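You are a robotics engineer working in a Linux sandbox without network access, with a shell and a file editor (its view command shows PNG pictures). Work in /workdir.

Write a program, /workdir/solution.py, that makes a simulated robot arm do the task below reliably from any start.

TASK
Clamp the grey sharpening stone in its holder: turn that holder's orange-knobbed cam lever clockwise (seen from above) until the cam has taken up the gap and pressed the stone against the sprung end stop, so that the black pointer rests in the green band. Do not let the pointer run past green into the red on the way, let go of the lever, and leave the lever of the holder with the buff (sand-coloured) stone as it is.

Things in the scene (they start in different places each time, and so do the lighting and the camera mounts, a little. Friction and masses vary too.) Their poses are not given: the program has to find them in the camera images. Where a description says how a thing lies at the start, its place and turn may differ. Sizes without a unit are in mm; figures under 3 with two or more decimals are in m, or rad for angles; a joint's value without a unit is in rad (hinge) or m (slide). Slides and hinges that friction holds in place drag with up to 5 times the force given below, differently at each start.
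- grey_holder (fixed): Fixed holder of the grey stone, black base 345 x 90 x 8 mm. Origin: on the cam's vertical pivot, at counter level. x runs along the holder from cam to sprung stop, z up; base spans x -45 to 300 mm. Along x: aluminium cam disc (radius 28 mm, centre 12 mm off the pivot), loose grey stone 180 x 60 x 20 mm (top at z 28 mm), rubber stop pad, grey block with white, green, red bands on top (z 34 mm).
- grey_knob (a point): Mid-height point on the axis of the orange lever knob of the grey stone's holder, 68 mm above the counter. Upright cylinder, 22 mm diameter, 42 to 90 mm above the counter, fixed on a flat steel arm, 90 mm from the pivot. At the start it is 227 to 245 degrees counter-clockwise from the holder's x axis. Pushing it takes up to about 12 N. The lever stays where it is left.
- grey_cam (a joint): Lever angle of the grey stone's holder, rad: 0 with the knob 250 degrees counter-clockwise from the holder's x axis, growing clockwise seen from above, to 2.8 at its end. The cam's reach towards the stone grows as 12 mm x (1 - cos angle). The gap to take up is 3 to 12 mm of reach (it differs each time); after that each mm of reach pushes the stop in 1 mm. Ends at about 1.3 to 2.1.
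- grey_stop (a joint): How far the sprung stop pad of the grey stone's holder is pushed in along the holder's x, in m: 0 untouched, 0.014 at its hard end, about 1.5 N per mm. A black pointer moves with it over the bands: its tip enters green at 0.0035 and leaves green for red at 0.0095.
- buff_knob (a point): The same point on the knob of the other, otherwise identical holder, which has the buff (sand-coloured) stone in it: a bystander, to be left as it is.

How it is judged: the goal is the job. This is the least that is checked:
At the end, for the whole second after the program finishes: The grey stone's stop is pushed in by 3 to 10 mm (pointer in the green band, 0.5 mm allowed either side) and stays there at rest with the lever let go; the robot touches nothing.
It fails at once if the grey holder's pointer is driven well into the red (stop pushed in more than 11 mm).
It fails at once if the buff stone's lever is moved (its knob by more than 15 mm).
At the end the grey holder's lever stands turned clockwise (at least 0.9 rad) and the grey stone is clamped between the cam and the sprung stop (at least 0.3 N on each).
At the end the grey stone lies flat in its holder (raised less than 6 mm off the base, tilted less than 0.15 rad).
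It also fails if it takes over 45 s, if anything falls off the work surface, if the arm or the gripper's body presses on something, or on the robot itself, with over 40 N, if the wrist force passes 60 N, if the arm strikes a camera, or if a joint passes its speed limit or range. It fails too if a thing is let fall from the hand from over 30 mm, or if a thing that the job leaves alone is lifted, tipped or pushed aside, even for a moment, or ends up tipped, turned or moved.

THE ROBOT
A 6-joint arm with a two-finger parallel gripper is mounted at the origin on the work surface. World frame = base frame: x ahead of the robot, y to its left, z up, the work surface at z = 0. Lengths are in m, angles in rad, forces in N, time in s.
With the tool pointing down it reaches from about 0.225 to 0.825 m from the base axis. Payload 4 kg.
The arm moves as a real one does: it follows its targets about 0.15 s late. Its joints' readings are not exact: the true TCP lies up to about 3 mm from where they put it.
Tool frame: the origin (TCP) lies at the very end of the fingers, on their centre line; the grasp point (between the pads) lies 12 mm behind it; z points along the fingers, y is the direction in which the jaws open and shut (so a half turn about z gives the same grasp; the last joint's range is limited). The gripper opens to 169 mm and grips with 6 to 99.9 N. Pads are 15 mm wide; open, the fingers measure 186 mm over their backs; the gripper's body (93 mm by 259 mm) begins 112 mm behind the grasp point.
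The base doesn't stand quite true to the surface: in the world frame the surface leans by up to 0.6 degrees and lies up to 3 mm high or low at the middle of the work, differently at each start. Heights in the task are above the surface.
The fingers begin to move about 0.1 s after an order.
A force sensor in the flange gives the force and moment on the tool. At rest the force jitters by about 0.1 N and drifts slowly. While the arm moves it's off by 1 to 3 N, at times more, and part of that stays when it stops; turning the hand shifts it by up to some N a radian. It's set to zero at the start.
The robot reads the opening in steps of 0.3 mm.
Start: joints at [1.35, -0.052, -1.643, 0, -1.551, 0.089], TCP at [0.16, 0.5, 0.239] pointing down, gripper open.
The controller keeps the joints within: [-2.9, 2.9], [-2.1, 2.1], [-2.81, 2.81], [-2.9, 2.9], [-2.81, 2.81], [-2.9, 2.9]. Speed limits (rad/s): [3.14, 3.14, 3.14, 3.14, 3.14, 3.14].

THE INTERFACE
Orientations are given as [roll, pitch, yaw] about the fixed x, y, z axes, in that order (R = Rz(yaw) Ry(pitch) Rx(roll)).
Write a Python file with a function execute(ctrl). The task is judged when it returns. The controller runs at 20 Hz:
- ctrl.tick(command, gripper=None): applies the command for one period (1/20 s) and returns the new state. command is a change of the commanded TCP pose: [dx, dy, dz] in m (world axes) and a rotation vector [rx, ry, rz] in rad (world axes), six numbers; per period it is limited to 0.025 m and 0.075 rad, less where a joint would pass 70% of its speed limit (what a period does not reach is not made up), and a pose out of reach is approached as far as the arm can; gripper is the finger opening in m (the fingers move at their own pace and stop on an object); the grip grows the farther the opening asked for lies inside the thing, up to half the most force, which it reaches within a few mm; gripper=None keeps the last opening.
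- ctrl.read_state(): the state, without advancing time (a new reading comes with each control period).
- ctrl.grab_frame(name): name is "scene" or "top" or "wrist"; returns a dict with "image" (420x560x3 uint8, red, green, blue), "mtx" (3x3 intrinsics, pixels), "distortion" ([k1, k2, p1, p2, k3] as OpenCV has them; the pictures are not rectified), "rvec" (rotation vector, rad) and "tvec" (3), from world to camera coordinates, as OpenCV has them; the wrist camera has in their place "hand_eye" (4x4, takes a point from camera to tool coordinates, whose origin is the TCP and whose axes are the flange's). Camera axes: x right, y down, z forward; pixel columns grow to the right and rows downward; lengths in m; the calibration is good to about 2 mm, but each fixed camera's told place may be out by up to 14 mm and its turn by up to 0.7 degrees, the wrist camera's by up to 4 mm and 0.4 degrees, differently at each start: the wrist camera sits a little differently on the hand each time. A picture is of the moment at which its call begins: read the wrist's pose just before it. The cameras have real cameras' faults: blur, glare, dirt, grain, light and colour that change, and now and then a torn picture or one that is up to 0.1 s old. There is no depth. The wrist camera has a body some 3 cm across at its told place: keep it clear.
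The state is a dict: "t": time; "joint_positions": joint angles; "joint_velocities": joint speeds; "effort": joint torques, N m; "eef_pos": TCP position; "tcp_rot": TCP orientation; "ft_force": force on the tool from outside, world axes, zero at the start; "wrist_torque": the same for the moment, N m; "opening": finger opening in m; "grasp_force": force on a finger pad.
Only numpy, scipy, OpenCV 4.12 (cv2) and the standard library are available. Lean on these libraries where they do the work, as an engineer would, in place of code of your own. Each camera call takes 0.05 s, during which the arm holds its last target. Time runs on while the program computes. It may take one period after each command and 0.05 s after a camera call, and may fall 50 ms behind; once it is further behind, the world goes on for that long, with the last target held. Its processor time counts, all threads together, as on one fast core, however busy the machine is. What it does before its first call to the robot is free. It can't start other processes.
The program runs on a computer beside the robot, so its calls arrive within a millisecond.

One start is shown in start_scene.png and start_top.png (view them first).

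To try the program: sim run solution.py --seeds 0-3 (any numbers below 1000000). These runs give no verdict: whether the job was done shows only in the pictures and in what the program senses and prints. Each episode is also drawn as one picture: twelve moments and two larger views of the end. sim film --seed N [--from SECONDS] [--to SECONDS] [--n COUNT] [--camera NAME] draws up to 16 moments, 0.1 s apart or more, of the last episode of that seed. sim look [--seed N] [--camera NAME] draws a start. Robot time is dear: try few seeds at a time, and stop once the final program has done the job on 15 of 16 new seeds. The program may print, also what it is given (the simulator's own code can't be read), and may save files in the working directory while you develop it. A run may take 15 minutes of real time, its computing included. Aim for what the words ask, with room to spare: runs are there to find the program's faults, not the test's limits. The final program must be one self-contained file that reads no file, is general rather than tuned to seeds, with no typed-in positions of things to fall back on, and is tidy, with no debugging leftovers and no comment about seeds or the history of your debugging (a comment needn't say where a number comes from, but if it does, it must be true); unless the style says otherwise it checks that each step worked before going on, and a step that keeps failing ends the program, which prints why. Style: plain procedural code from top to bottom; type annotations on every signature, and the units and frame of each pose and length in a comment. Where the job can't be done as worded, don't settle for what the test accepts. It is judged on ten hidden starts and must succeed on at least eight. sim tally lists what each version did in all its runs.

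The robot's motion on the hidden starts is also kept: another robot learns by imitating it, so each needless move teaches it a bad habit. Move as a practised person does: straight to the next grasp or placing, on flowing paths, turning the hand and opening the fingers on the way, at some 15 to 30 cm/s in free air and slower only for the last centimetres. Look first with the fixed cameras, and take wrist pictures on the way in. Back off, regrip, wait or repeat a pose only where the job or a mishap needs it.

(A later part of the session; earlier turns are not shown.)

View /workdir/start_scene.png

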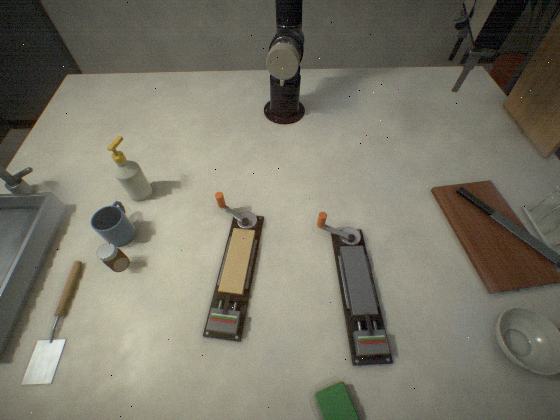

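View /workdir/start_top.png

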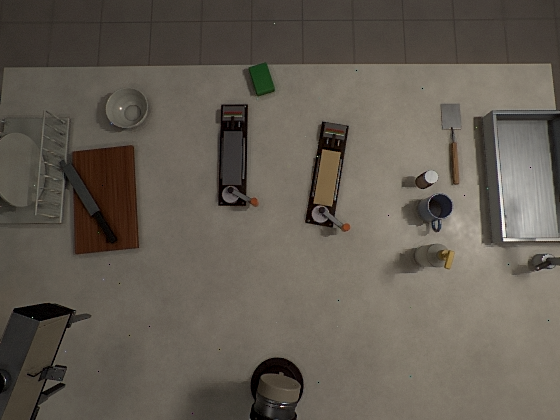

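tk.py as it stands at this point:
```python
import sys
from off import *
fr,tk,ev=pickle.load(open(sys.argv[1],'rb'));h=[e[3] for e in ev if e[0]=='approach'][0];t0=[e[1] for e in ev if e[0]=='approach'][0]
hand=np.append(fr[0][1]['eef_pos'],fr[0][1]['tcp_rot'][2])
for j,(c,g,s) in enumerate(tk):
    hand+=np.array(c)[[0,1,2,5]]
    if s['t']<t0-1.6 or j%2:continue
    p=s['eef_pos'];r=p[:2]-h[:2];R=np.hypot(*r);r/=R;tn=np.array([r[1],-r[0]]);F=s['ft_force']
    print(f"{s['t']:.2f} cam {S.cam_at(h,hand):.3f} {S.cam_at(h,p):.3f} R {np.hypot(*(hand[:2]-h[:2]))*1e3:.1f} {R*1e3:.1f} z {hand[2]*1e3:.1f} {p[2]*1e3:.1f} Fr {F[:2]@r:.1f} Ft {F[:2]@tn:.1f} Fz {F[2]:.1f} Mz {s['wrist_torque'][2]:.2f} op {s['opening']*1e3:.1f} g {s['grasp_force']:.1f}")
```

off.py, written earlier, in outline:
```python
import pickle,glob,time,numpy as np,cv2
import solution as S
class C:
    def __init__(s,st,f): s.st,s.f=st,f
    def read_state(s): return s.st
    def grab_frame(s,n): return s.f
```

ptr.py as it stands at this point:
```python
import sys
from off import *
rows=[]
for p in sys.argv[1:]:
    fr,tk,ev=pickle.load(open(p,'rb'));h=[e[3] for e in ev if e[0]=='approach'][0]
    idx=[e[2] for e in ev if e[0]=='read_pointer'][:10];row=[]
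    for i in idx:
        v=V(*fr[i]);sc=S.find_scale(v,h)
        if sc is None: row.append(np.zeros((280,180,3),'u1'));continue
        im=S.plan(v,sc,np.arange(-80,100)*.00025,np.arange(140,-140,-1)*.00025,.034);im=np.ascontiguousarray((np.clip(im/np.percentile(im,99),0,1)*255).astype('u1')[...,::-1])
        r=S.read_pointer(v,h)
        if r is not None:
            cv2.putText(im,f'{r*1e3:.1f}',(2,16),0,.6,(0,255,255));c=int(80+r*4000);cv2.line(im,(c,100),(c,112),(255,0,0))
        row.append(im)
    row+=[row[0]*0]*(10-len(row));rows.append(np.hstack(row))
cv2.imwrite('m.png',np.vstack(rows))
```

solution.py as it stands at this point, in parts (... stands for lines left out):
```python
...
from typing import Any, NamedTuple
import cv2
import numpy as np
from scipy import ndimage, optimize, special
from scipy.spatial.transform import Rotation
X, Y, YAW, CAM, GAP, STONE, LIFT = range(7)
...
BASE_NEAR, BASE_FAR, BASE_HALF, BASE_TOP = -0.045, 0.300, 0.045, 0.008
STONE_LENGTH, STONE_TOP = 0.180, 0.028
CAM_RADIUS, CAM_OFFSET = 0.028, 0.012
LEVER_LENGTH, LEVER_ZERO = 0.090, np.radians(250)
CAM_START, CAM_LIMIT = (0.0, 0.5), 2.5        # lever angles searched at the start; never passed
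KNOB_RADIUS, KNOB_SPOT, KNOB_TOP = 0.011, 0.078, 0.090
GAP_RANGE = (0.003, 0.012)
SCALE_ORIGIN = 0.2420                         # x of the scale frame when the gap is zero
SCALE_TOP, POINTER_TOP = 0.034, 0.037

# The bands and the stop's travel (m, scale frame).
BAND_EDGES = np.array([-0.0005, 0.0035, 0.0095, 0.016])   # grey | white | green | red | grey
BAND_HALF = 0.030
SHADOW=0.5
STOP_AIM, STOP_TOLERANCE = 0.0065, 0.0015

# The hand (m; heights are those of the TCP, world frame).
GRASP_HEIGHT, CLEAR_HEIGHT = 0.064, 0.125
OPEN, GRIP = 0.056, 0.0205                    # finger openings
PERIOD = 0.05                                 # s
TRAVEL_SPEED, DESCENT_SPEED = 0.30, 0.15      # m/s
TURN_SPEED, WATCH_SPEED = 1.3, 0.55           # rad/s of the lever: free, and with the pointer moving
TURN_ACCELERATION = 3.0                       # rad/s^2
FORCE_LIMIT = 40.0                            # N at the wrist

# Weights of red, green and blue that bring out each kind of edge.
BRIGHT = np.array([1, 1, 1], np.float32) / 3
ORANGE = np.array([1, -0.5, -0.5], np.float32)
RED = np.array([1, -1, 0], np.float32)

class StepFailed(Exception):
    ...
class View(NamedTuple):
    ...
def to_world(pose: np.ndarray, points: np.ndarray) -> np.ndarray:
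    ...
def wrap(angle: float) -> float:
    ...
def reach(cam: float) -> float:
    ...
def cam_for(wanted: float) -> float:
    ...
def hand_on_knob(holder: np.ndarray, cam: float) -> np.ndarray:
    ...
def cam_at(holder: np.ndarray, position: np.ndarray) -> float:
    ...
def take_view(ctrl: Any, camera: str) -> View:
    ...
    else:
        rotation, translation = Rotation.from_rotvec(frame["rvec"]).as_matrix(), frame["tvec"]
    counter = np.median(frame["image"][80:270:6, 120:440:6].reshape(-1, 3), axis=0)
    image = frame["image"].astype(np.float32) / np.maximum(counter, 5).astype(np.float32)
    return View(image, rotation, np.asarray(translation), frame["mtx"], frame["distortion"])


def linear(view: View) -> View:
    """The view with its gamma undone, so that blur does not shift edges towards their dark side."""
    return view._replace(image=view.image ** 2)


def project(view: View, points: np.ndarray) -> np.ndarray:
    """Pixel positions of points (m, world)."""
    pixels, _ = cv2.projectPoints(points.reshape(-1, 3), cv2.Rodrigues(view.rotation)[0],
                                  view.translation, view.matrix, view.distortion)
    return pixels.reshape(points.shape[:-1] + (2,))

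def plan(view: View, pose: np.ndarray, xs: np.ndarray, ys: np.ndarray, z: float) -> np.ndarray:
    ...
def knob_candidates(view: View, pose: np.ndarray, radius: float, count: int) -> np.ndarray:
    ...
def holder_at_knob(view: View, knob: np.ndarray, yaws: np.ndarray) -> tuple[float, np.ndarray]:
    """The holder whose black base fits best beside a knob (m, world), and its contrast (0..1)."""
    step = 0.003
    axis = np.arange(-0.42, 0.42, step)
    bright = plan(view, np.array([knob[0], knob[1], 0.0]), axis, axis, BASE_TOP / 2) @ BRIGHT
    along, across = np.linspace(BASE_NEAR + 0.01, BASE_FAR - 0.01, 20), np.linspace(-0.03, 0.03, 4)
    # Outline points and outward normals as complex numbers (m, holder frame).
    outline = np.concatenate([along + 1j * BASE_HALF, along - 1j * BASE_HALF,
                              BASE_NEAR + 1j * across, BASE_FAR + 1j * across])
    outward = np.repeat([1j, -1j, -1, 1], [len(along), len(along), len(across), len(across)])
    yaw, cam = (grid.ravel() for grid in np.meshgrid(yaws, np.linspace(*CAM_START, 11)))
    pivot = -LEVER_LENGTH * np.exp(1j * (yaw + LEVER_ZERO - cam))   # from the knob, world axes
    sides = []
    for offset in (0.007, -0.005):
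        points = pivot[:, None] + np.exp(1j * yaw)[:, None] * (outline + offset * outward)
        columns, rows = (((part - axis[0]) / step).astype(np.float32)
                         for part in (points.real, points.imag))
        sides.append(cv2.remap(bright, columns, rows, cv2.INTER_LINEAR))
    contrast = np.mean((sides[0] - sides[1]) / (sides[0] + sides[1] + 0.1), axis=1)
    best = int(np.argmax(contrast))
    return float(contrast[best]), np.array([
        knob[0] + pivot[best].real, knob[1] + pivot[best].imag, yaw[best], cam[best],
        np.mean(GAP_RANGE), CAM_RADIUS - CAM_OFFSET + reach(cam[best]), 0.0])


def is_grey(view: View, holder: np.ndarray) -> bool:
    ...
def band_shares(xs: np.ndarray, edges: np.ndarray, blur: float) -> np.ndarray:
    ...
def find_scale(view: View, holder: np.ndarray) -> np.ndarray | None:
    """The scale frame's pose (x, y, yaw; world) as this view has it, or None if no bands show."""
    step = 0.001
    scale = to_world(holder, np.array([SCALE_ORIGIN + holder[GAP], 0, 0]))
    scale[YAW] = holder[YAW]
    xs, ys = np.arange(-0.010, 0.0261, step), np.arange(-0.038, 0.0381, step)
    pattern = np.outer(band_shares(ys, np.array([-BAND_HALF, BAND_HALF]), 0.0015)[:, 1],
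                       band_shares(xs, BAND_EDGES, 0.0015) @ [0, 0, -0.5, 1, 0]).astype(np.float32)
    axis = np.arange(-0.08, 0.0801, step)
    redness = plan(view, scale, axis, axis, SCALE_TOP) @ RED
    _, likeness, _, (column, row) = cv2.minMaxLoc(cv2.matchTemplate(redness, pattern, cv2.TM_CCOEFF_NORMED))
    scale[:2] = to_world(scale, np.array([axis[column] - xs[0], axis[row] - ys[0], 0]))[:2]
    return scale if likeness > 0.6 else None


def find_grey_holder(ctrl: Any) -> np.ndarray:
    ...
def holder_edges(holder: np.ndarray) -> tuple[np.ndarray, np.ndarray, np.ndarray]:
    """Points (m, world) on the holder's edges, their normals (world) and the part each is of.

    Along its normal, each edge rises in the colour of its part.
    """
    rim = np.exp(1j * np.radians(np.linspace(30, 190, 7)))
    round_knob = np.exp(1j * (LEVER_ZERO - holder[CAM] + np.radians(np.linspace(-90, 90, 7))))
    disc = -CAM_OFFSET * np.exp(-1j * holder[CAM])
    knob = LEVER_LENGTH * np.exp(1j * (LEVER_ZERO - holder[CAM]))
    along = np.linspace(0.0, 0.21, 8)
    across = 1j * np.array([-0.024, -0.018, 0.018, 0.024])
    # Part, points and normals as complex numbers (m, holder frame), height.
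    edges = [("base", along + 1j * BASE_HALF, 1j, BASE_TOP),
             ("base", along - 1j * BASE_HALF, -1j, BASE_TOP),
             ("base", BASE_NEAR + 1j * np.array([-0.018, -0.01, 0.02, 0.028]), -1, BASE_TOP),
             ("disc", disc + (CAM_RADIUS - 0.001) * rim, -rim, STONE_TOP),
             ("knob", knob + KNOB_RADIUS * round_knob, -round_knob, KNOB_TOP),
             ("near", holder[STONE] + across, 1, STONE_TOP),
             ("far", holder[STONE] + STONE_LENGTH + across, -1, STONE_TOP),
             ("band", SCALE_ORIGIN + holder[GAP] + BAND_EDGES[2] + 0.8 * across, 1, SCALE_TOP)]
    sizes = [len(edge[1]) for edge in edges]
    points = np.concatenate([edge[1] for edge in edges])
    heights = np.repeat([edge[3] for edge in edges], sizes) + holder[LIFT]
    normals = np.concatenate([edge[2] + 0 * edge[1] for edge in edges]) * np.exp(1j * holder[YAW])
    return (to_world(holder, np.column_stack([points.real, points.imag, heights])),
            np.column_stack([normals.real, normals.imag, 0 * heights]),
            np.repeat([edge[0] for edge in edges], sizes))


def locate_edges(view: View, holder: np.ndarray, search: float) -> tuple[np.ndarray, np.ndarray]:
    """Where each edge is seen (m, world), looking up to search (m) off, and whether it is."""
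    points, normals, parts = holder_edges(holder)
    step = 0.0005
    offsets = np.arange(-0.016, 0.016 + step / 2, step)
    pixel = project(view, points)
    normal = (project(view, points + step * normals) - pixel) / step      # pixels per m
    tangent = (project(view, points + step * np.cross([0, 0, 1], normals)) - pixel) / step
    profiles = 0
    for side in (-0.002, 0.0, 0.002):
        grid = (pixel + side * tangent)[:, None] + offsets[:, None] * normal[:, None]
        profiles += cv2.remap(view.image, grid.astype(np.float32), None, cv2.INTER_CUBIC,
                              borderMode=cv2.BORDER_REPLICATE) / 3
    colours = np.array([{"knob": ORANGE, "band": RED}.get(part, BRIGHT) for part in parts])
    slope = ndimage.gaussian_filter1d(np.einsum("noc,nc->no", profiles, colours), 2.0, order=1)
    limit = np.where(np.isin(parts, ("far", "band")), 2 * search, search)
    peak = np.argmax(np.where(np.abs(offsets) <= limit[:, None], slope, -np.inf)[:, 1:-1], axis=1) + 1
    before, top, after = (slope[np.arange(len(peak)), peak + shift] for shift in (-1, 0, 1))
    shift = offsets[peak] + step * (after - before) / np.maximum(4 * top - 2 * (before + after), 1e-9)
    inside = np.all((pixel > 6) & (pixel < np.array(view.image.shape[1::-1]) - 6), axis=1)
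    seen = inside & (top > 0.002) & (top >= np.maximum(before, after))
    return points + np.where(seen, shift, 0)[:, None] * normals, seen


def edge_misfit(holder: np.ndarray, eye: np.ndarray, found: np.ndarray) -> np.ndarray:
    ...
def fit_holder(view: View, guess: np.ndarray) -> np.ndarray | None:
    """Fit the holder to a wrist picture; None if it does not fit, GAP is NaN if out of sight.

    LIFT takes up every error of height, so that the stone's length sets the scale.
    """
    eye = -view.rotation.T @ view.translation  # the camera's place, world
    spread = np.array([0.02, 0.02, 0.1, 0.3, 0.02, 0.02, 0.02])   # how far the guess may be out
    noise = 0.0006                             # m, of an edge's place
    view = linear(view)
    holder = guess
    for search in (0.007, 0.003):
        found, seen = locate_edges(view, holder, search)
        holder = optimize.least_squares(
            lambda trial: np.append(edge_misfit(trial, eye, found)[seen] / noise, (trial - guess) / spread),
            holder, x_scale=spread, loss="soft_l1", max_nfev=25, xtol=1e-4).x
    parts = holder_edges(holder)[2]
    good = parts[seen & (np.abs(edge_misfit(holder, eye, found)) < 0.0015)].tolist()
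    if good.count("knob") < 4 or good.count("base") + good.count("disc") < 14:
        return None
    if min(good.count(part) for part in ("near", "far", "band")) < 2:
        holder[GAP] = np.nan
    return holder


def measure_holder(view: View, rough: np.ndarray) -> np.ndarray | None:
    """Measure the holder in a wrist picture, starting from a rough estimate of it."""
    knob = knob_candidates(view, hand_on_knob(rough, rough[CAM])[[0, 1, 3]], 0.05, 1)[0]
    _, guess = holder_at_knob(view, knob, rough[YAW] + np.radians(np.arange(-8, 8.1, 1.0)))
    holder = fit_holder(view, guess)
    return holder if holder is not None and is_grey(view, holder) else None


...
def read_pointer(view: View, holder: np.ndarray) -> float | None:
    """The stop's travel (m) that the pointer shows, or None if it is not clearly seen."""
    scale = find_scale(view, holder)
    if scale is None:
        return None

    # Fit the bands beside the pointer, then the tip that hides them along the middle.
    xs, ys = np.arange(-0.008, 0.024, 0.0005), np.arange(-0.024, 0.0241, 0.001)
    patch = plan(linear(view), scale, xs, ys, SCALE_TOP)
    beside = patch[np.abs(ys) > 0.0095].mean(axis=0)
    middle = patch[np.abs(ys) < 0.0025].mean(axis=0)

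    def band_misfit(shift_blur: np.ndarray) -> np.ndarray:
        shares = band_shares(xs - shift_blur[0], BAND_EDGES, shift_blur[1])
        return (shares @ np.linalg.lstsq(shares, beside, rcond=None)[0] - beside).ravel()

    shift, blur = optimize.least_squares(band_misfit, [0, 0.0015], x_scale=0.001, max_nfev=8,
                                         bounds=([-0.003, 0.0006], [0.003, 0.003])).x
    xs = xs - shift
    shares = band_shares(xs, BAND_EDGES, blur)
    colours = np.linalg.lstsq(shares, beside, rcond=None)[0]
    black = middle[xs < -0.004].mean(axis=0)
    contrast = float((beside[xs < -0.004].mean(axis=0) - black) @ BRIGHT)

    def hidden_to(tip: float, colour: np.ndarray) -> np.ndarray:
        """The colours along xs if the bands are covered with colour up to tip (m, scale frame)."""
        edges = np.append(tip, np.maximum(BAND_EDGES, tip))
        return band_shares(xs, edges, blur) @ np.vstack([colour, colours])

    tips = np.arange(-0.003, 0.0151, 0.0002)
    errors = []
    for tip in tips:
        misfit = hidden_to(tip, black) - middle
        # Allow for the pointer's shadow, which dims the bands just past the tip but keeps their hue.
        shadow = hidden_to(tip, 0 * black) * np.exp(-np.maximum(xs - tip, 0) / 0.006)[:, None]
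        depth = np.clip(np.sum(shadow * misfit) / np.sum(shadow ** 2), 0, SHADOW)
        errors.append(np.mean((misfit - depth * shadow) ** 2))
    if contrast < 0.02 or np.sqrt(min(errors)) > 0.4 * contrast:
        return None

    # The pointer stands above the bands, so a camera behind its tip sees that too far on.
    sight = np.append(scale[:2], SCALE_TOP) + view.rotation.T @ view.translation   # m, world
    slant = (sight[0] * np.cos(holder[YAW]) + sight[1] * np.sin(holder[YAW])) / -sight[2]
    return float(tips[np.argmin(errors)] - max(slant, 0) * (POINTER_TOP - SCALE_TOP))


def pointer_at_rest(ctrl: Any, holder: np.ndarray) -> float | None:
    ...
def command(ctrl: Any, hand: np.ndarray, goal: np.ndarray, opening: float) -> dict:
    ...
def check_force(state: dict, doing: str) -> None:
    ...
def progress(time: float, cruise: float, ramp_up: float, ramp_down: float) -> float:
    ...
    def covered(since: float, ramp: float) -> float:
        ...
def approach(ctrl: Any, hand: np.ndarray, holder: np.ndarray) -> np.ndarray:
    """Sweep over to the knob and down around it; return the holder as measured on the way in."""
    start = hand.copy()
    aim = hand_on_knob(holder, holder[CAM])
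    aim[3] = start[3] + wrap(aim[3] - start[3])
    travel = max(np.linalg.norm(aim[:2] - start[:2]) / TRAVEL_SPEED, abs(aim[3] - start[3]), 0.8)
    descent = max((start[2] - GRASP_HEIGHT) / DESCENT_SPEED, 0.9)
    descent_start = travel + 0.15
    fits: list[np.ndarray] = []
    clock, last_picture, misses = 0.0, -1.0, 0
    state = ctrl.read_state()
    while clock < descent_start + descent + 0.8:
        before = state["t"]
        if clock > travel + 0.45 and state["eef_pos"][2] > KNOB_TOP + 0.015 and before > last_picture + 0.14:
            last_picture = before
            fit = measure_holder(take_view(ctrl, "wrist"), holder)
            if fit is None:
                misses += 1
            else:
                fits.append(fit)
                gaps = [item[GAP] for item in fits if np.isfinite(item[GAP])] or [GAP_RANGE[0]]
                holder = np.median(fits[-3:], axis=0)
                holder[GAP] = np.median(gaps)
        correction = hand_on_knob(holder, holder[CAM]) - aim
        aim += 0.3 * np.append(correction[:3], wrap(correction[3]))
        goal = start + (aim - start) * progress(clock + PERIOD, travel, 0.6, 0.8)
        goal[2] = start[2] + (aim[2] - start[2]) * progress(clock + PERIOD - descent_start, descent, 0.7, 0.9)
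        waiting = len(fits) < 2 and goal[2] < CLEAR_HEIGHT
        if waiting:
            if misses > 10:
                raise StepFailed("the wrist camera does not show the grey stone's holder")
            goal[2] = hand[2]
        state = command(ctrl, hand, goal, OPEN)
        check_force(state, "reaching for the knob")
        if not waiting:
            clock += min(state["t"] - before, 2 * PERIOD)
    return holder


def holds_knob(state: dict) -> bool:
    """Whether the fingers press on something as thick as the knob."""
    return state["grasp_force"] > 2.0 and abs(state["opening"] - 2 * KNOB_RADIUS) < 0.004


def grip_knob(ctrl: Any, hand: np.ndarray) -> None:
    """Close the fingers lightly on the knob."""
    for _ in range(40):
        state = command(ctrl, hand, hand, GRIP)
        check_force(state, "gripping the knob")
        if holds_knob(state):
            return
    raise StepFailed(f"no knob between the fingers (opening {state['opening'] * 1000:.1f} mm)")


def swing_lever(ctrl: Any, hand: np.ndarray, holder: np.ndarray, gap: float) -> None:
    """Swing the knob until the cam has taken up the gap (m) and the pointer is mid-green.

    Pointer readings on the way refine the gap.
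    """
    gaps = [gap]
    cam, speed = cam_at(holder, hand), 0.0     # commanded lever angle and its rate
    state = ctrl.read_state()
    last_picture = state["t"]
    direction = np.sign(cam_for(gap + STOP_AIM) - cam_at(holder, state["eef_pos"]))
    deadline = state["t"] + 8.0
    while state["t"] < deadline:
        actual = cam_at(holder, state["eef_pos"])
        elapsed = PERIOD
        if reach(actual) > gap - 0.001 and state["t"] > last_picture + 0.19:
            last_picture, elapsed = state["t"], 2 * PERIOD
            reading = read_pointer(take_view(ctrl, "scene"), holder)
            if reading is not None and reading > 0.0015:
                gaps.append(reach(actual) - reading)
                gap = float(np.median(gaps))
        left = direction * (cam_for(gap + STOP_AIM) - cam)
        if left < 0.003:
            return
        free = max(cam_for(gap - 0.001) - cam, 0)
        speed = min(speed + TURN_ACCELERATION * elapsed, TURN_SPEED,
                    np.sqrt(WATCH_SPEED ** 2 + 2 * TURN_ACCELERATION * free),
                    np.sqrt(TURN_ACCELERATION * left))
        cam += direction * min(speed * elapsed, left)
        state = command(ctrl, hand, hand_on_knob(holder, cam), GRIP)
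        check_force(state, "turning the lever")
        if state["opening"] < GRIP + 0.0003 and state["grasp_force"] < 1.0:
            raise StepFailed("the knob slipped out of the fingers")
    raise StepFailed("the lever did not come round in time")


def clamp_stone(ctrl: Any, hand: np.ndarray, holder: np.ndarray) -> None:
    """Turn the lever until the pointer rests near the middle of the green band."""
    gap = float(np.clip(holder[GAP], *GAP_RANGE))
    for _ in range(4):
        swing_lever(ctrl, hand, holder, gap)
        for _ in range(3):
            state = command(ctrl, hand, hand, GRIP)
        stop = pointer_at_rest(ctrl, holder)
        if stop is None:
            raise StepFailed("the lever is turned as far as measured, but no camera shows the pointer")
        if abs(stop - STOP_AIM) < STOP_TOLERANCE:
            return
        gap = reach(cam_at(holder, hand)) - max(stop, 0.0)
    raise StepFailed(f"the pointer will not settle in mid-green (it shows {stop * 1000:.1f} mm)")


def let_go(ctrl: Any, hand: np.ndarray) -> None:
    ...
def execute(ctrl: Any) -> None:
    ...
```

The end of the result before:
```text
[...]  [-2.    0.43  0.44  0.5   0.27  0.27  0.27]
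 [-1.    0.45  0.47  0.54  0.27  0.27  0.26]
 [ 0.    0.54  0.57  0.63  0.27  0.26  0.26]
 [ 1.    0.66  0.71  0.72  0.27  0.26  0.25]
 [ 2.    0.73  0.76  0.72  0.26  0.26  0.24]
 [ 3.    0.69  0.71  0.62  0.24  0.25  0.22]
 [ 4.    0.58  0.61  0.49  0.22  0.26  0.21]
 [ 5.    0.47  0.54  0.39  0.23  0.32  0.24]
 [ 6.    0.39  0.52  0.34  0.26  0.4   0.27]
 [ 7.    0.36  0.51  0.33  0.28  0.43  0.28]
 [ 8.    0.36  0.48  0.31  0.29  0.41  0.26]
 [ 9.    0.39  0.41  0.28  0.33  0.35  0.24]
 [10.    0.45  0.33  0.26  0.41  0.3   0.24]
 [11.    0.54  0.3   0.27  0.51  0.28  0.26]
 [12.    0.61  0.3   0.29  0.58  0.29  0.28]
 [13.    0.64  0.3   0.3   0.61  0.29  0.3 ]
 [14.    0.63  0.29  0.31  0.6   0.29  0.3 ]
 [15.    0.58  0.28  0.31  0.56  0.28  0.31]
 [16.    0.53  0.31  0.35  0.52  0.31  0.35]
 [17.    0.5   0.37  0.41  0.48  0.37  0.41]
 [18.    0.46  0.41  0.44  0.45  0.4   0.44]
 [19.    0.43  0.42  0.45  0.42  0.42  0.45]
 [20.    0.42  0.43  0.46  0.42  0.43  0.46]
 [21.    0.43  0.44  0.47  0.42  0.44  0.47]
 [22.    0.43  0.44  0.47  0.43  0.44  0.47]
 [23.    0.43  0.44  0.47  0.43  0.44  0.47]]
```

```bash
cd /workdir; python3 - <<'E'
s=open('solution.py').read()
def rep(a,b):
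    global s
    assert s.count(a)==1,a
    s=s.replace(a,b)
rep('SHADOW=0.5','SHADOW = 0.12                                 # share of light the pointer may take off the bands')
rep('plan(linear(view), scale','plan(view, scale')
rep('contrast < 0.02','contrast < 0.04')
rep('''def linear(view: View) -> View:
    """The view with its gamma undone, so that blur does not shift edges towards their dark side."""
    return view._replace(image=view.image ** 2)


''','')
rep('''    view = linear(view)
''','''    view = view._replace(image=view.image ** 2)   # gamma undone, so that blur shifts no edges
''')
rep('0.056, 0.0205','0.056, 0.0215')
rep('0.0065, 0.0015','0.0065, 0.002')
rep('''holder: np.ndarray, gap: float) -> None:
    """Swing the knob until the cam has taken up the gap (m) and the pointer is mid-green.

    Pointer readings on the way refine the gap.
    """
    gaps = [gap]
''','''holder: np.ndarray, gaps: list[float]) -> None:
    """Swing the knob until the cam has taken up the gap and the pointer is mid-green.

    The gap is the median of the estimates in gaps (m); pointer readings on the way add to them.
    """
    gap = float(np.median(gaps))
''')
rep('''    gap = float(np.clip(holder[GAP], *GAP_RANGE))
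''','''    gaps = [float(np.clip(holder[GAP], *GAP_RANGE))]
''')
rep('swing_lever(ctrl, hand, holder, gap)','swing_lever(ctrl, hand, holder, gaps)')
rep('''            state = command(ctrl, hand, hand, GRIP)
        stop =''','''            state = command(ctrl, hand, hand, GRIP)
        stop =''')
rep('gap = reach(cam_at(holder, hand)) - max(stop, 0.0)','gaps.append(reach(cam_at(holder, state["eef_pos"])) - max(stop, 0.0))')
rep('''state["opening"] < GRIP + 0.0003 and state["grasp_force"] < 1.0''','''state["grasp_force"] < 1.0''')
rep('''    while clock < descent_start + descent + 0.8:''','''    arrival = descent_start + descent + 0.8
    while clock < arrival:''')
rep('''        state = command(ctrl, hand, goal, OPEN)
''','''        state = command(ctrl, hand, goal, OPEN if clock < arrival - 0.25 else GRIP)
''')
open('solution.py','w').write(s)
E
cat solution.py devtail.py > dev.py; sim run dev.py --seeds 3-6;  python3 tk.py $(ls -t d/r_* | head -1)
```

```text
seed 3: ran (9.85 s)
  peaks (forces smoothed over 0.04 s; joint_speed as a share of its limit): {'wrist_N': 14.21, 'joint_speed': 0.48}
  printed:
    Clamped: the pointer shows 5.5 mm, in the green band.
    holder [ 0.4618 -0.16    0.1675  0.3811  0.0103  0.0178  0.    ] gaps - 10.3 10.3 9.9 10.5 9.9 10.4 10.9
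    pred>read -1.0>0.0 0.3>0.8 1.6>3.0 2.9>3.8 4.0>5.2 4.4>5.4 4.5>5.4 5.7>5.6 5.7>5.4
    find_grey_holder@0.05 approach@4.80 grip_knob@4.90 swing_lever@7.05 let_go@8.45
    r_0.0282_0.5087
seed 4: ran (6.6 s)
  peaks (forces smoothed over 0.04 s; joint_speed as a share of its limit): {'wrist_N': 5.01, 'joint_speed': 0.21}
  printed:
    Stopped: the knob slipped out of the fingers.
    holder [ 0.5913  0.1318 -0.1922  0.2037  0.01    0.0171  0.0018] gaps 10.5 10.1 10.2 9.8 10.1 9.7 9.6 10.0
    pred>read
    find_grey_holder@0.05 approach@4.05 grip_knob@4.10 let_go@5.30
    r_0.0152_0.5266
seed 5: ran (9.95 s)
  peaks (forces smoothed over 0.04 s; joint_speed as a share of its limit): {'wrist_N': 20.56, 'joint_speed': 0.47}
  printed:
    Clamped: the pointer shows 5.4 mm, in the green band.
    holder [ 0.5859 -0.2373 -0.2127  0.3648  0.0078  0.0181 -0.0023] gaps 7.6 7.8 8.2 8.1 7.7 7.9 7.8 6.6
    pred>read -0.7>-0.2 0.4>0.6 1.7>2.8 2.9>3.6 4.1>4.8 4.1>5.2 5.9>5.4 5.9>5.4
    find_grey_holder@0.05 approach@5.05 grip_knob@5.20 swing_lever@7.15 let_go@8.55
    r_0.0240_0.5179
seed 6: ran (8.85 s)
  peaks (forces smoothed over 0.04 s; joint_speed as a share of its limit): {'wrist_N': 27.23, 'joint_speed': 0.36}
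  printed:
    Clamped: the pointer shows 4.8 mm, in the green band.
    holder [0.5008 0.2614 0.0714 0.3347 0.0038 0.0082 0.0075] gaps nan nan nan nan nan nan nan 3.8
    pred>read -0.8>-0.8 0.0>-1.0 1.0>-0.6 2.0>1.0 3.2>2.4 4.4>4.0 5.4>4.0 5.4>4.6 5.6>5.6 5.7>4.4 5.7>4.6 7.0>4.6 6.9>5.0
    find_grey_holder@0.05 approach@3.60 grip_knob@3.65 swing_lever@5.65 swing_lever@6.00 let_go@7.45
    r_0.0470_0.5307
seed 3 drawn, picture: /workdir/pics/film_18_3.png
seed 4 drawn, picture: /workdir/pics/film_18_4.png
seed 5 drawn, picture: /workdir/pics/film_18_5.png
seed 6 drawn, picture: /workdir/pics/film_18_6.png
4 run
2.05 cam 0.390 0.438 R 91.6 93.3 z 225.5 232.0 Fr -0.0 Ft -1.5 Fz -0.5 Mz 0.03 op 55.9 g 0.0
2.20 cam 0.359 0.360 R 90.8 91.4 z 209.1 223.6 Fr 0.4 Ft -1.5 Fz -0.7 Mz 0.01 op 55.9 g 0.0
2.35 cam 0.353 0.330 R 90.3 89.8 z 187.8 205.5 Fr -0.1 Ft -1.3 Fz -1.0 Mz 0.03 op 55.9 g 0.0
2.50 cam 0.350 0.332 R 90.1 90.2 z 165.3 183.4 Fr 0.2 Ft -2.8 Fz -0.9 Mz 0.05 op 55.9 g 0.0
2.65 cam 0.346 0.334 R 90.0 89.6 z 142.8 160.8 Fr 0.2 Ft -1.9 Fz -0.5 Mz 0.04 op 55.9 g 0.0
2.80 cam 0.343 0.331 R 90.0 89.0 z 120.4 138.3 Fr 0.5 Ft -1.8 Fz -1.5 Mz 0.03 op 55.9 g 0.0
2.95 cam 0.340 0.323 R 90.0 89.0 z 99.7 116.3 Fr 0.3 Ft -1.2 Fz -2.2 Mz 0.04 op 55.9 g 0.0
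3.10 cam 0.338 0.317 R 90.0 89.4 z 83.0 96.5 Fr -0.5 Ft -1.4 Fz -0.9 Mz 0.03 op 55.9 g 0.0
3.20 cam 0.336 0.314 R 90.0 89.6 z 71.8 86.2 Fr -0.8 Ft -1.6 Fz 1.4 Mz 0.05 op 55.9 g 0.0
3.30 cam 0.335 0.312 R 90.0 89.9 z 67.3 76.0 Fr 0.6 Ft -1.9 Fz -0.5 Mz 0.03 op 55.9 g 0.0
3.40 cam 0.335 0.311 R 90.0 90.0 z 64.9 69.8 Fr 0.0 Ft -1.2 Fz 0.0 Mz 0.03 op 55.9 g 0.0
3.50 cam 0.335 0.310 R 90.0 90.0 z 64.1 66.4 Fr -0.1 Ft -1.9 Fz 0.2 Mz 0.04 op 50.4 g 0.0
3.60 cam 0.335 0.308 R 90.0 89.9 z 64.0 65.0 Fr 0.1 Ft -1.8 Fz 0.2 Mz 0.04 op 29.3 g 0.0
3.70 cam 0.342 0.333 R 90.0 89.9 z 64.0 64.6 Fr 0.5 Ft 7.7 Fz 7.2 Mz 0.21 op 22.5 g 4.7
3.80 cam 0.380 0.338 R 90.0 90.0 z 64.0 64.6 Fr 2.4 Ft 3.4 Fz 10.4 Mz 0.17 op 21.6 g 9.8
3.90 cam 0.447 0.339 R 90.0 89.7 z 64.0 64.6 Fr 0.2 Ft -3.1 Fz 5.4 Mz 0.27 op 21.6 g 11.3
4.00 cam 0.545 0.340 R 90.0 89.0 z 64.0 64.6 Fr -4.2 Ft -8.1 Fz -1.6 Mz 0.29 op 21.6 g 12.5
4.10 cam 0.648 0.400 R 90.0 88.6 z 64.0 64.5 Fr 1.0 Ft -11.6 Fz 2.0 Mz 0.24 op 21.9 g 13.1
4.20 cam 0.717 0.491 R 90.0 88.6 z 64.0 64.5 Fr 1.0 Ft -11.7 Fz 3.7 Mz 0.25 op 21.9 g 13.1
4.30 cam 0.772 0.571 R 90.0 88.6 z 64.0 64.5 Fr 0.9 Ft -11.4 Fz 4.3 Mz 0.26 op 21.9 g 13.0
4.40 cam 0.827 0.635 R 90.0 88.6 z 64.0 64.6 Fr -0.2 Ft -11.7 Fz 3.9 Mz 0.28 op 21.9 g 13.0
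4.50 cam 0.882 0.692 R 90.0 88.6 z 64.0 64.6 Fr 1.9 Ft -13.3 Fz 5.4 Mz 0.30 op 21.9 g 13.1
4.65 cam 0.965 0.768 R 90.0 88.6 z 64.0 64.6 Fr 2.4 Ft -13.2 Fz 7.2 Mz 0.28 op 21.9 g 13.2
4.75 cam 1.020 0.822 R 90.0 88.7 z 64.0 64.5 Fr 2.4 Ft -13.7 Fz 8.6 Mz 0.28 op 21.9 g 13.2
4.90 cam 1.102 0.898 R 90.0 88.7 z 64.0 64.5 Fr 2.0 Ft -13.9 Fz 11.3 Mz 0.30 op 21.9 g 13.4
5.05 cam 1.185 0.981 R 90.0 88.7 z 64.0 64.5 Fr 3.6 Ft -14.7 Fz 13.6 Mz 0.30 op 21.9 g 13.6
5.15 cam 1.240 1.034 R 90.0 88.8 z 64.0 64.5 Fr 4.3 Ft -15.3 Fz 14.5 Mz 0.28 op 21.9 g 13.8
5.30 cam 1.322 1.110 R 90.0 88.8 z 64.0 64.5 Fr 6.1 Ft -16.4 Fz 16.6 Mz 0.25 op 21.9 g 14.2
5.45 cam 1.405 1.192 R 90.0 88.9 z 64.0 64.4 Fr 7.7 Ft -17.2 Fz 19.3 Mz 0.24 op 21.9 g 14.5
5.55 cam 1.442 1.246 R 90.0 88.9 z 64.0 64.5 Fr 9.0 Ft -18.3 Fz 21.5 Mz 0.23 op 21.9 g 14.7
5.70 cam 1.460 1.312 R 90.0 89.1 z 64.0 64.5 Fr 9.0 Ft -17.9 Fz 21.5 Mz 0.21 op 21.9 g 14.4
5.80 cam 1.460 1.334 R 90.0 89.1 z 64.0 64.5 Fr 9.0 Ft -18.6 Fz 21.1 Mz 0.16 op 21.9 g 14.3
6.00 cam 1.476 1.343 R 90.0 89.2 z 64.0 64.4 Fr 8.3 Ft -18.8 Fz 20.9 Mz 0.19 op 21.9 g 14.3
6.10 cam 1.476 1.353 R 90.0 89.2 z 64.0 64.4 Fr 8.2 Ft -18.8 Fz 21.6 Mz 0.17 op 21.9 g 14.2
6.35 cam 1.476 1.360 R 90.0 89.2 z 64.0 64.4 Fr 7.7 Ft -18.8 Fz 21.5 Mz 0.16 op 21.9 g 14.2
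6.45 cam 1.476 1.388 R 90.0 88.2 z 64.0 63.6 Fr -4.7 Ft -10.7 Fz 2.1 Mz 0.29 op 27.4 g 1.4
6.55 cam 1.476 1.444 R 90.0 87.6 z 64.1 62.8 Fr -3.6 Ft -7.1 Fz 0.1 Mz 0.26 op 48.5 g 0.0
6.65 cam 1.476 1.453 R 90.0 88.1 z 66.6 62.9 Fr -3.9 Ft -6.7 Fz -0.8 Mz 0.26 op 55.1 g 0.0
6.75 cam 1.476 1.464 R 90.0 87.8 z 74.2 64.6 Fr -4.4 Ft -5.9 Fz -1.1 Mz 0.26 op 55.9 g 0.0
6.85 cam 1.476 1.462 R 90.0 88.1 z 87.0 70.3 Fr -4.1 Ft -6.1 Fz -1.0 Mz 0.25 op 55.9 g 0.0
6.95 cam 1.476 1.465 R 90.0 88.0 z 102.0 81.6 Fr -4.2 Ft -5.9 Fz -0.1 Mz 0.26 op 55.9 g 0.0
7.05 cam 1.476 1.469 R 90.0 87.7 z 114.8 96.1 Fr -3.5 Ft -5.9 Fz 0.4 Mz 0.25 op 55.9 g 0.0
7.15 cam 1.476 1.473 R 90.0 87.5 z 122.4 109.7 Fr -4.4 Ft -6.6 Fz 0.9 Mz 0.26 op 55.9 g 0.0
7.25 cam 1.476 1.473 R 90.0 87.5 z 124.9 119.2 Fr -4.3 Ft -6.0 Fz 0.5 Mz 0.25 op 55.9 g 0.0
7.35 cam 1.476 1.471 R 90.0 87.7 z 125.0 123.6 Fr -4.0 Ft -6.2 Fz 0.8 Mz 0.26 op 55.9 g 0.0
7.45 cam 1.476 1.468 R 90.0 87.9 z 125.0 124.7 Fr -4.2 Ft -6.2 Fz 0.0 Mz 0.26 op 55.9 g 0.0
```

```bash
cd /workdir; cat > wv.py <<'E'
import sys
from off import *
rows=[]
for p in sys.argv[1:]:
    fr,tk,ev=pickle.load(open(p,'rb'));h=[e[3] for e in ev if e[0]=='approach'][0];row=[]
    E=[e for e in ev if e[0]=='measure_holder']
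    for e in (E[0],E[2],E[5]):
        v=V(*fr[e[2]]);im=cv2.resize((np.clip(v.image[:260,230:480]/1.3,0,1)**.8*255).astype('u1')[...,::-1],None,fx=2.4,fy=2.4,interpolation=cv2.INTER_CUBIC)
        if e[3] is not None:
            print(e[3])
            for u in S.project(v,S.holder_edges(np.nan_to_num(e[3],nan=.007))[0]):cv2.circle(im,tuple(((u-[230,0]+.5)*2.4).astype(int).tolist()),1,(0,255,255),-1)
        row.append(im)
    rows.append(np.hstack(row))
cv2.imwrite('m.png',np.vstack(rows))
E
python3 wv.py d/r_0.0470* d/r_0.0282* d/r_0.0038*; cp m.png m2.png; python3 ptr.py d/r_0.0282* d/r_0.0240* d/r_0.0470*;  python3 tk.py d/r_0.0152* | sed -n 12,20p
```

View /workdir/m2.png

View /workdir/m.png

```text
[0.5008 0.2618 0.0719 0.3457    nan 0.0173 0.0072]
[0.5007 0.2618 0.0721 0.3466    nan 0.0041 0.0069]
[0.5009 0.2614 0.0727 0.3339    nan 0.0082 0.0093]
[ 0.4613 -0.1603  0.1691  0.4075  0.0103  0.0181  0.0002]
[ 0.4621 -0.1601  0.1678  0.3855  0.0099  0.0176  0.    ]
[ 0.6296 -0.3056  0.1015  0.2556  0.0065  0.0176  0.0013]
[ 0.6292 -0.3057  0.1008  0.2485  0.0059  0.0174  0.0017]
[ 0.6291 -0.3057  0.1013  0.2369  0.005   0.017   0.0019]
4.00 cam 0.204 0.183 R 90.0 88.9 z 64.0 66.8 Fr -1.2 Ft 1.6 Fz -0.2 Mz -0.02 op 40.3 g 0.0
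4.10 cam 0.204 0.197 R 90.0 88.9 z 64.0 65.8 Fr 2.4 Ft 7.0 Fz 4.3 Mz -0.10 op 24.4 g 2.1
4.20 cam 0.211 0.210 R 90.0 87.8 z 64.0 65.4 Fr -0.9 Ft 5.4 Fz 3.2 Mz -0.01 op 21.9 g 3.6
4.30 cam 0.211 0.201 R 90.0 87.7 z 64.0 65.2 Fr -1.1 Ft 1.3 Fz -0.9 Mz 0.00 op 27.1 g 0.0
4.40 cam 0.211 0.191 R 90.0 87.9 z 64.1 65.0 Fr -1.2 Ft 1.6 Fz 0.2 Mz 0.00 op 48.5 g 0.0
4.50 cam 0.211 0.187 R 90.0 88.2 z 66.6 65.0 Fr -1.5 Ft 1.7 Fz -0.1 Mz -0.00 op 55.1 g 0.0
4.60 cam 0.211 0.191 R 90.0 88.9 z 74.2 65.3 Fr -2.1 Ft 1.4 Fz -1.0 Mz -0.01 op 55.9 g 0.0
4.70 cam 0.211 0.211 R 90.0 91.4 z 87.0 70.3 Fr -0.1 Ft 2.4 Fz -1.0 Mz -0.02 op 55.9 g 0.0
4.80 cam 0.211 0.203 R 90.0 90.6 z 102.0 81.9 Fr -1.0 Ft 1.1 Fz -0.2 Mz -0.02 op 55.9 g 0.0
```

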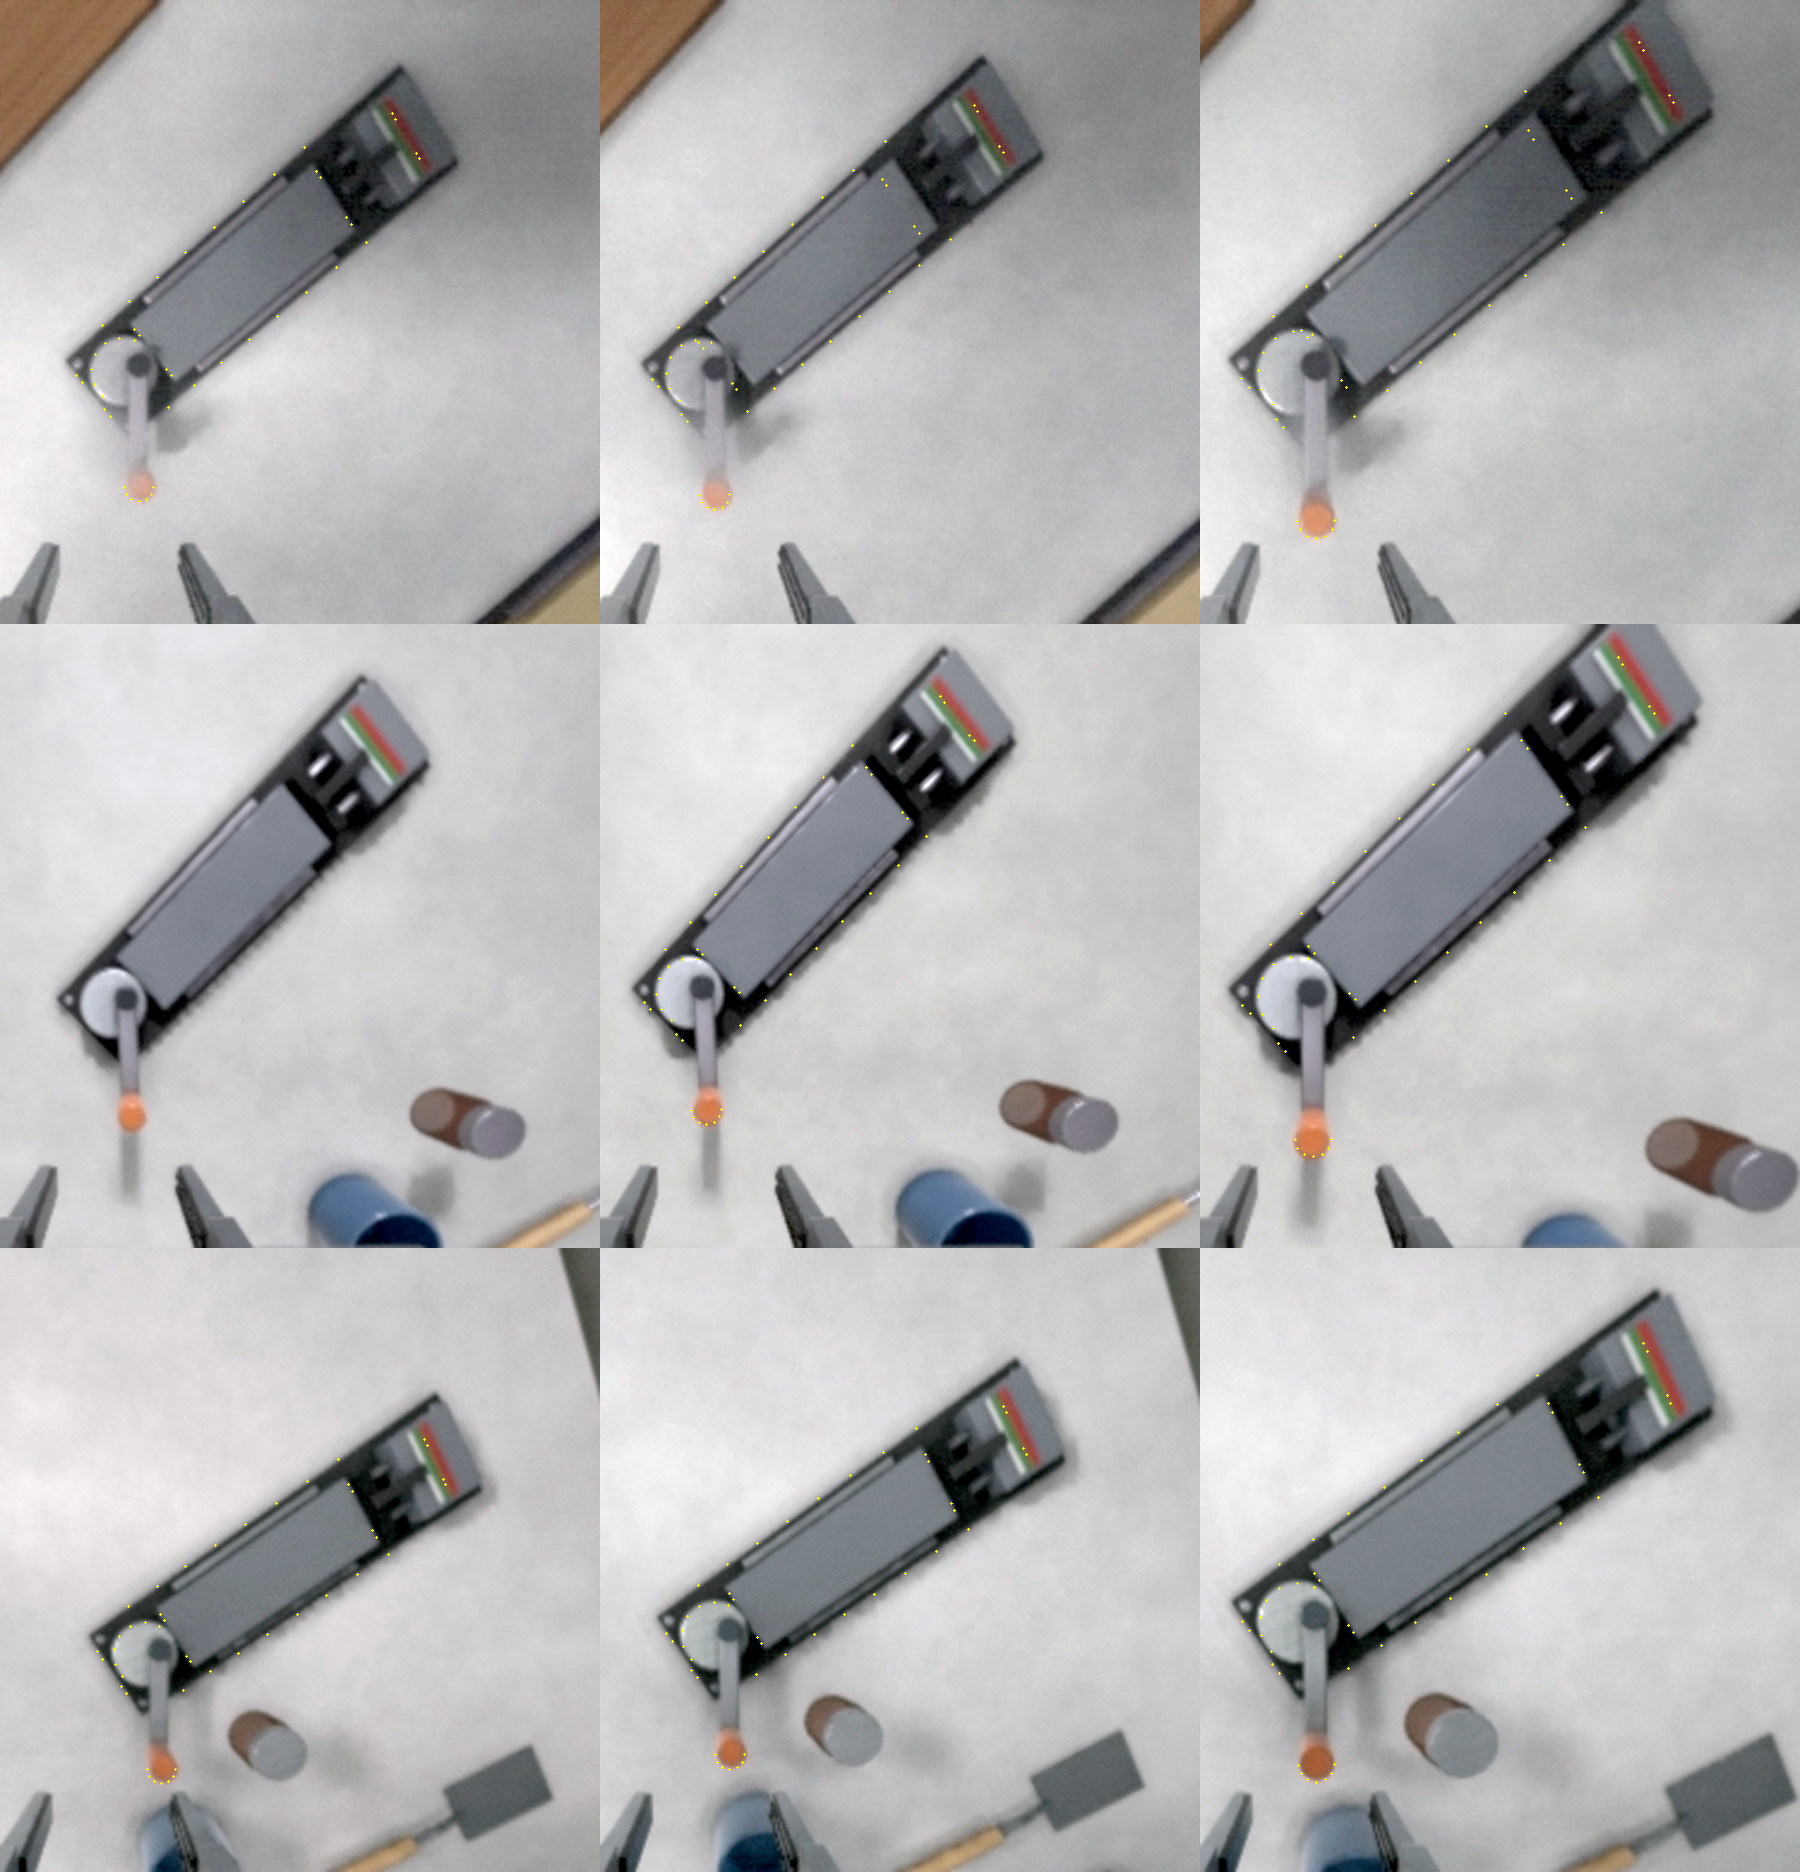

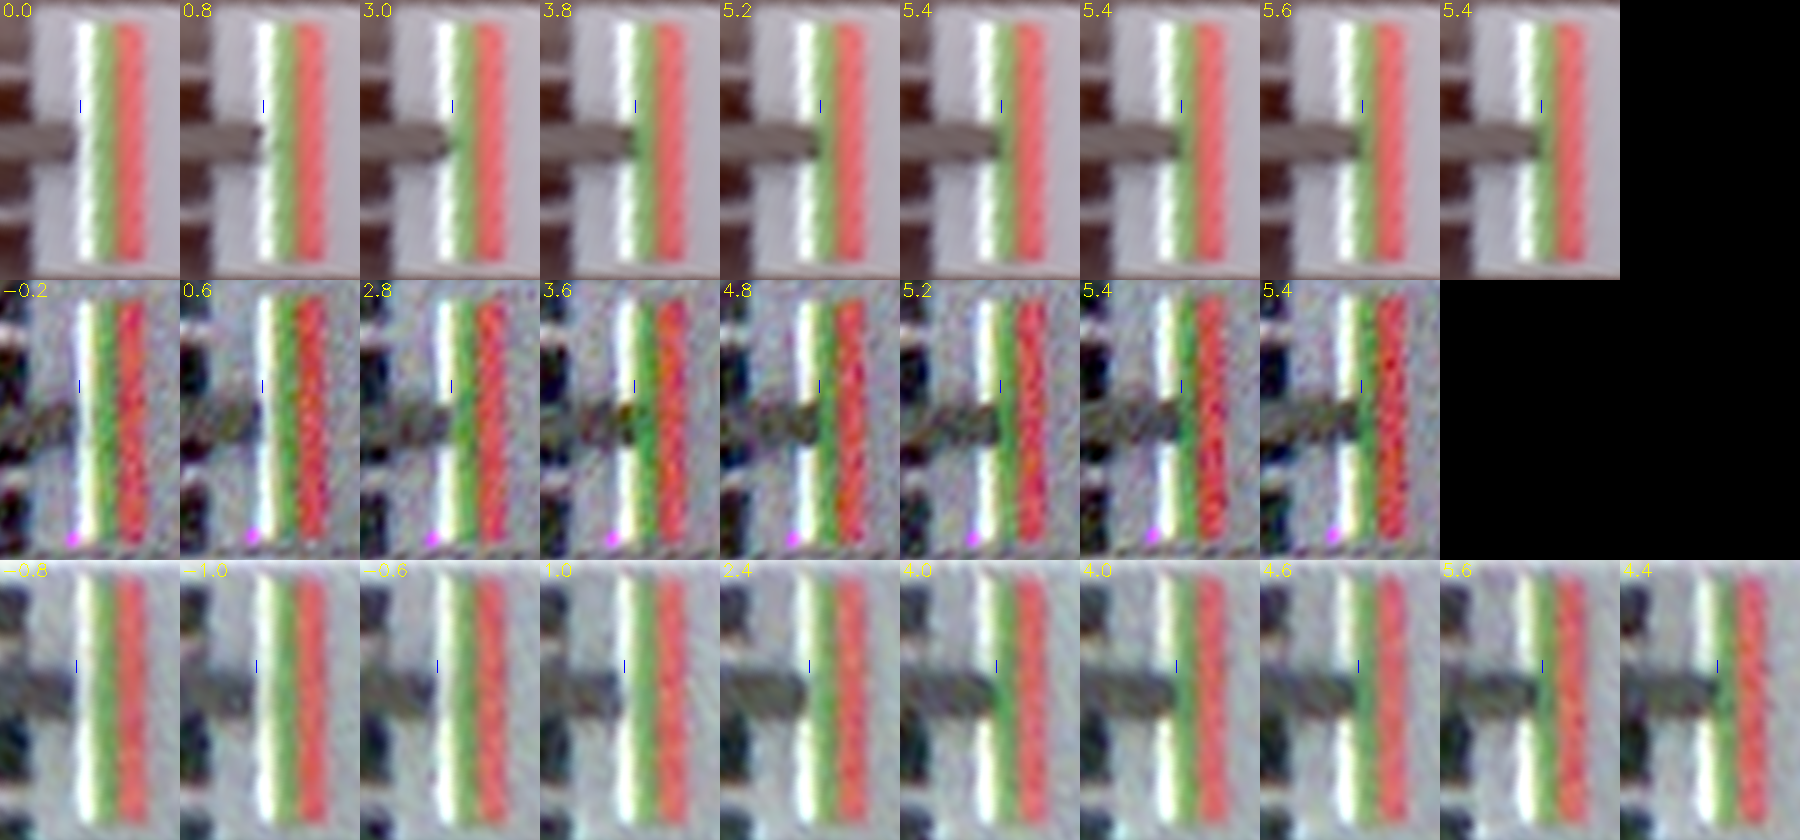

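```bash
cd /workdir; python3 - <<'E'
s=open('solution.py').read()
def rep(a,b):
    global s
    assert s.count(a)==1,a
    s=s.replace(a,b)
rep('''    for search in (0.007, 0.003):
        found, seen = locate_edges(view, holder, search)
''','''    parts = holder_edges(guess)[2]
    # First the parts that fix the pose; then, from that pose, the stone's ends and the bands too.
    for search, skipped in ((0.008, ("near", "far", "band")), (0.004, ()), (0.002, ())):
        found, seen = locate_edges(view, holder, search)
        seen &= ~np.isin(parts, skipped)
''')
rep('''    parts = holder_edges(holder)[2]
    good''','''    good''')
rep('2 * search, search','3 * search, search')
rep('[-0.024, -0.018, 0.018, 0.024]','[-0.025, -0.020, 0.020, 0.025]')
rep('CAM_RADIUS - CAM_OFFSET + reach(cam[best]), 0.0','CAM_RADIUS - CAM_OFFSET + reach(cam[best]) + 0.001, 0.0')
rep('0.056, 0.0215','0.056, 0.0214')
rep('''state["grasp_force"] > 2.0 and abs(state["opening"] - 2 * KNOB_RADIUS) < 0.004''','''state["grasp_force"] > 3.0 and abs(state["opening"] - 2 * KNOB_RADIUS) < 0.003''')
rep('PERIOD = 0.05                                 # s','PERIOD, LAG = 0.05, 0.15                      # s: of the controller; of the arm behind its target')
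a=s.index('    gap = float(np.median(gaps))\n    cam, speed');b=s.index('def clamp_stone')
s=s[:a]+'''    gap = float(np.median(gaps))
    cam, speed = cam_at(holder, hand), 0.0     # commanded lever angle and its rate
    state = ctrl.read_state()
    direction = np.sign(cam_for(gap + STOP_AIM) - cam_at(holder, state["eef_pos"]))
    last_picture = last_held = state["t"]
    deadline = state["t"] + 7.0
    while state["t"] < deadline:
        actual = cam_at(holder, state["eef_pos"])
        elapsed = PERIOD
        if reach(actual) > gap - 0.001 and state["t"] > last_picture + 0.19:
            last_picture, elapsed = state["t"], 2 * PERIOD
            reading = read_pointer(take_view(ctrl, "scene"), holder)
            if reading is not None and reading > 0.0015:
                gaps.append(reach(actual) - reading)
                gap = float(np.median(gaps))
        # The arm gives under the load, so go by where the lever is and how far it will run on.
        coming = actual + direction * speed * LAG
        left = direction * (cam_for(gap + STOP_AIM) - coming)
        if left < 0.01:
            return
        free = max(cam_for(gap) - coming, 0)
        speed = min(speed + TURN_ACCELERATION * elapsed, TURN_SPEED,
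                    np.sqrt(WATCH_SPEED ** 2 + 2 * TURN_ACCELERATION * free),
                    np.sqrt(TURN_ACCELERATION * left))
        cam += direction * min(speed * elapsed, left)
        goal = hand_on_knob(holder, cam)
        goal[2] = hand[2] + YIELD * state["ft_force"][2]
        state = command(ctrl, hand, goal, GRIP)
        check_force(state, "turning the lever")
        if holds_knob(state):
            last_held = state["t"]
        elif state["t"] > last_held + 0.5:
            raise StepFailed("the knob slipped out of the fingers")
    raise StepFailed("the lever did not come round in time")


'''+s[b:]
rep('FORCE_LIMIT = 40.0 ','YIELD = 1e-5                                  # m a period for each N of upward force, while turning\nFORCE_LIMIT = 40.0 ')
open('solution.py','w').write(s)
E
cat > off4.py <<'E'
from off import *
for p in sorted(glob.glob('d/r_*')):
    fr,tk,ev=pickle.load(open(p,'rb'));h=ev[0][3];o=[];F=[];t=time.process_time()
    for e in ev:
        if e[0]=='measure_holder':
            f=S.measure_holder(V(*fr[e[2]]),h)
            if f is not None:h=f;F.append(f)
            o.append('-' if f is None else f'{f[4]*1e3:.1f}')
    print(p,*o,'sd xy',np.std(F,0)[:2]*1e3,'t',round((time.process_time()-t)/len(o),3))
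E
python3 off4.py
```

```text
d/r_0.0038_0.5181.pkl 6.1 6.9 6.1 5.4 5.4 5.1 4.9 5.1 sd xy [0.2151 0.084 ] t 0.033
d/r_0.0152_0.5266.pkl 10.3 9.9 10.5 9.8 10.0 9.8 9.7 9.9 sd xy [0.0776 0.1722] t 0.032
d/r_0.0240_0.5179.pkl 7.6 7.7 8.5 8.3 7.7 7.9 8.1 6.5 sd xy [0.1955 0.1444] t 0.032
d/r_0.0282_0.5087.pkl 9.6 10.0 - 9.7 10.4 9.8 - 10.2 sd xy [0.1864 0.1955] t 0.035
d/r_0.0302_0.5340.pkl 8.2 8.0 7.8 7.5 7.8 7.7 7.8 7.5 sd xy [0.2363 0.2688] t 0.033
d/r_0.0423_0.5357.pkl - 9.6 9.2 9.5 9.2 9.5 9.7 9.3 sd xy [0.1273 0.1108] t 0.036
d/r_0.0470_0.5307.pkl 5.0 4.7 4.9 4.6 4.2 4.0 4.3 3.7 sd xy [0.1115 0.1281] t 0.031
```

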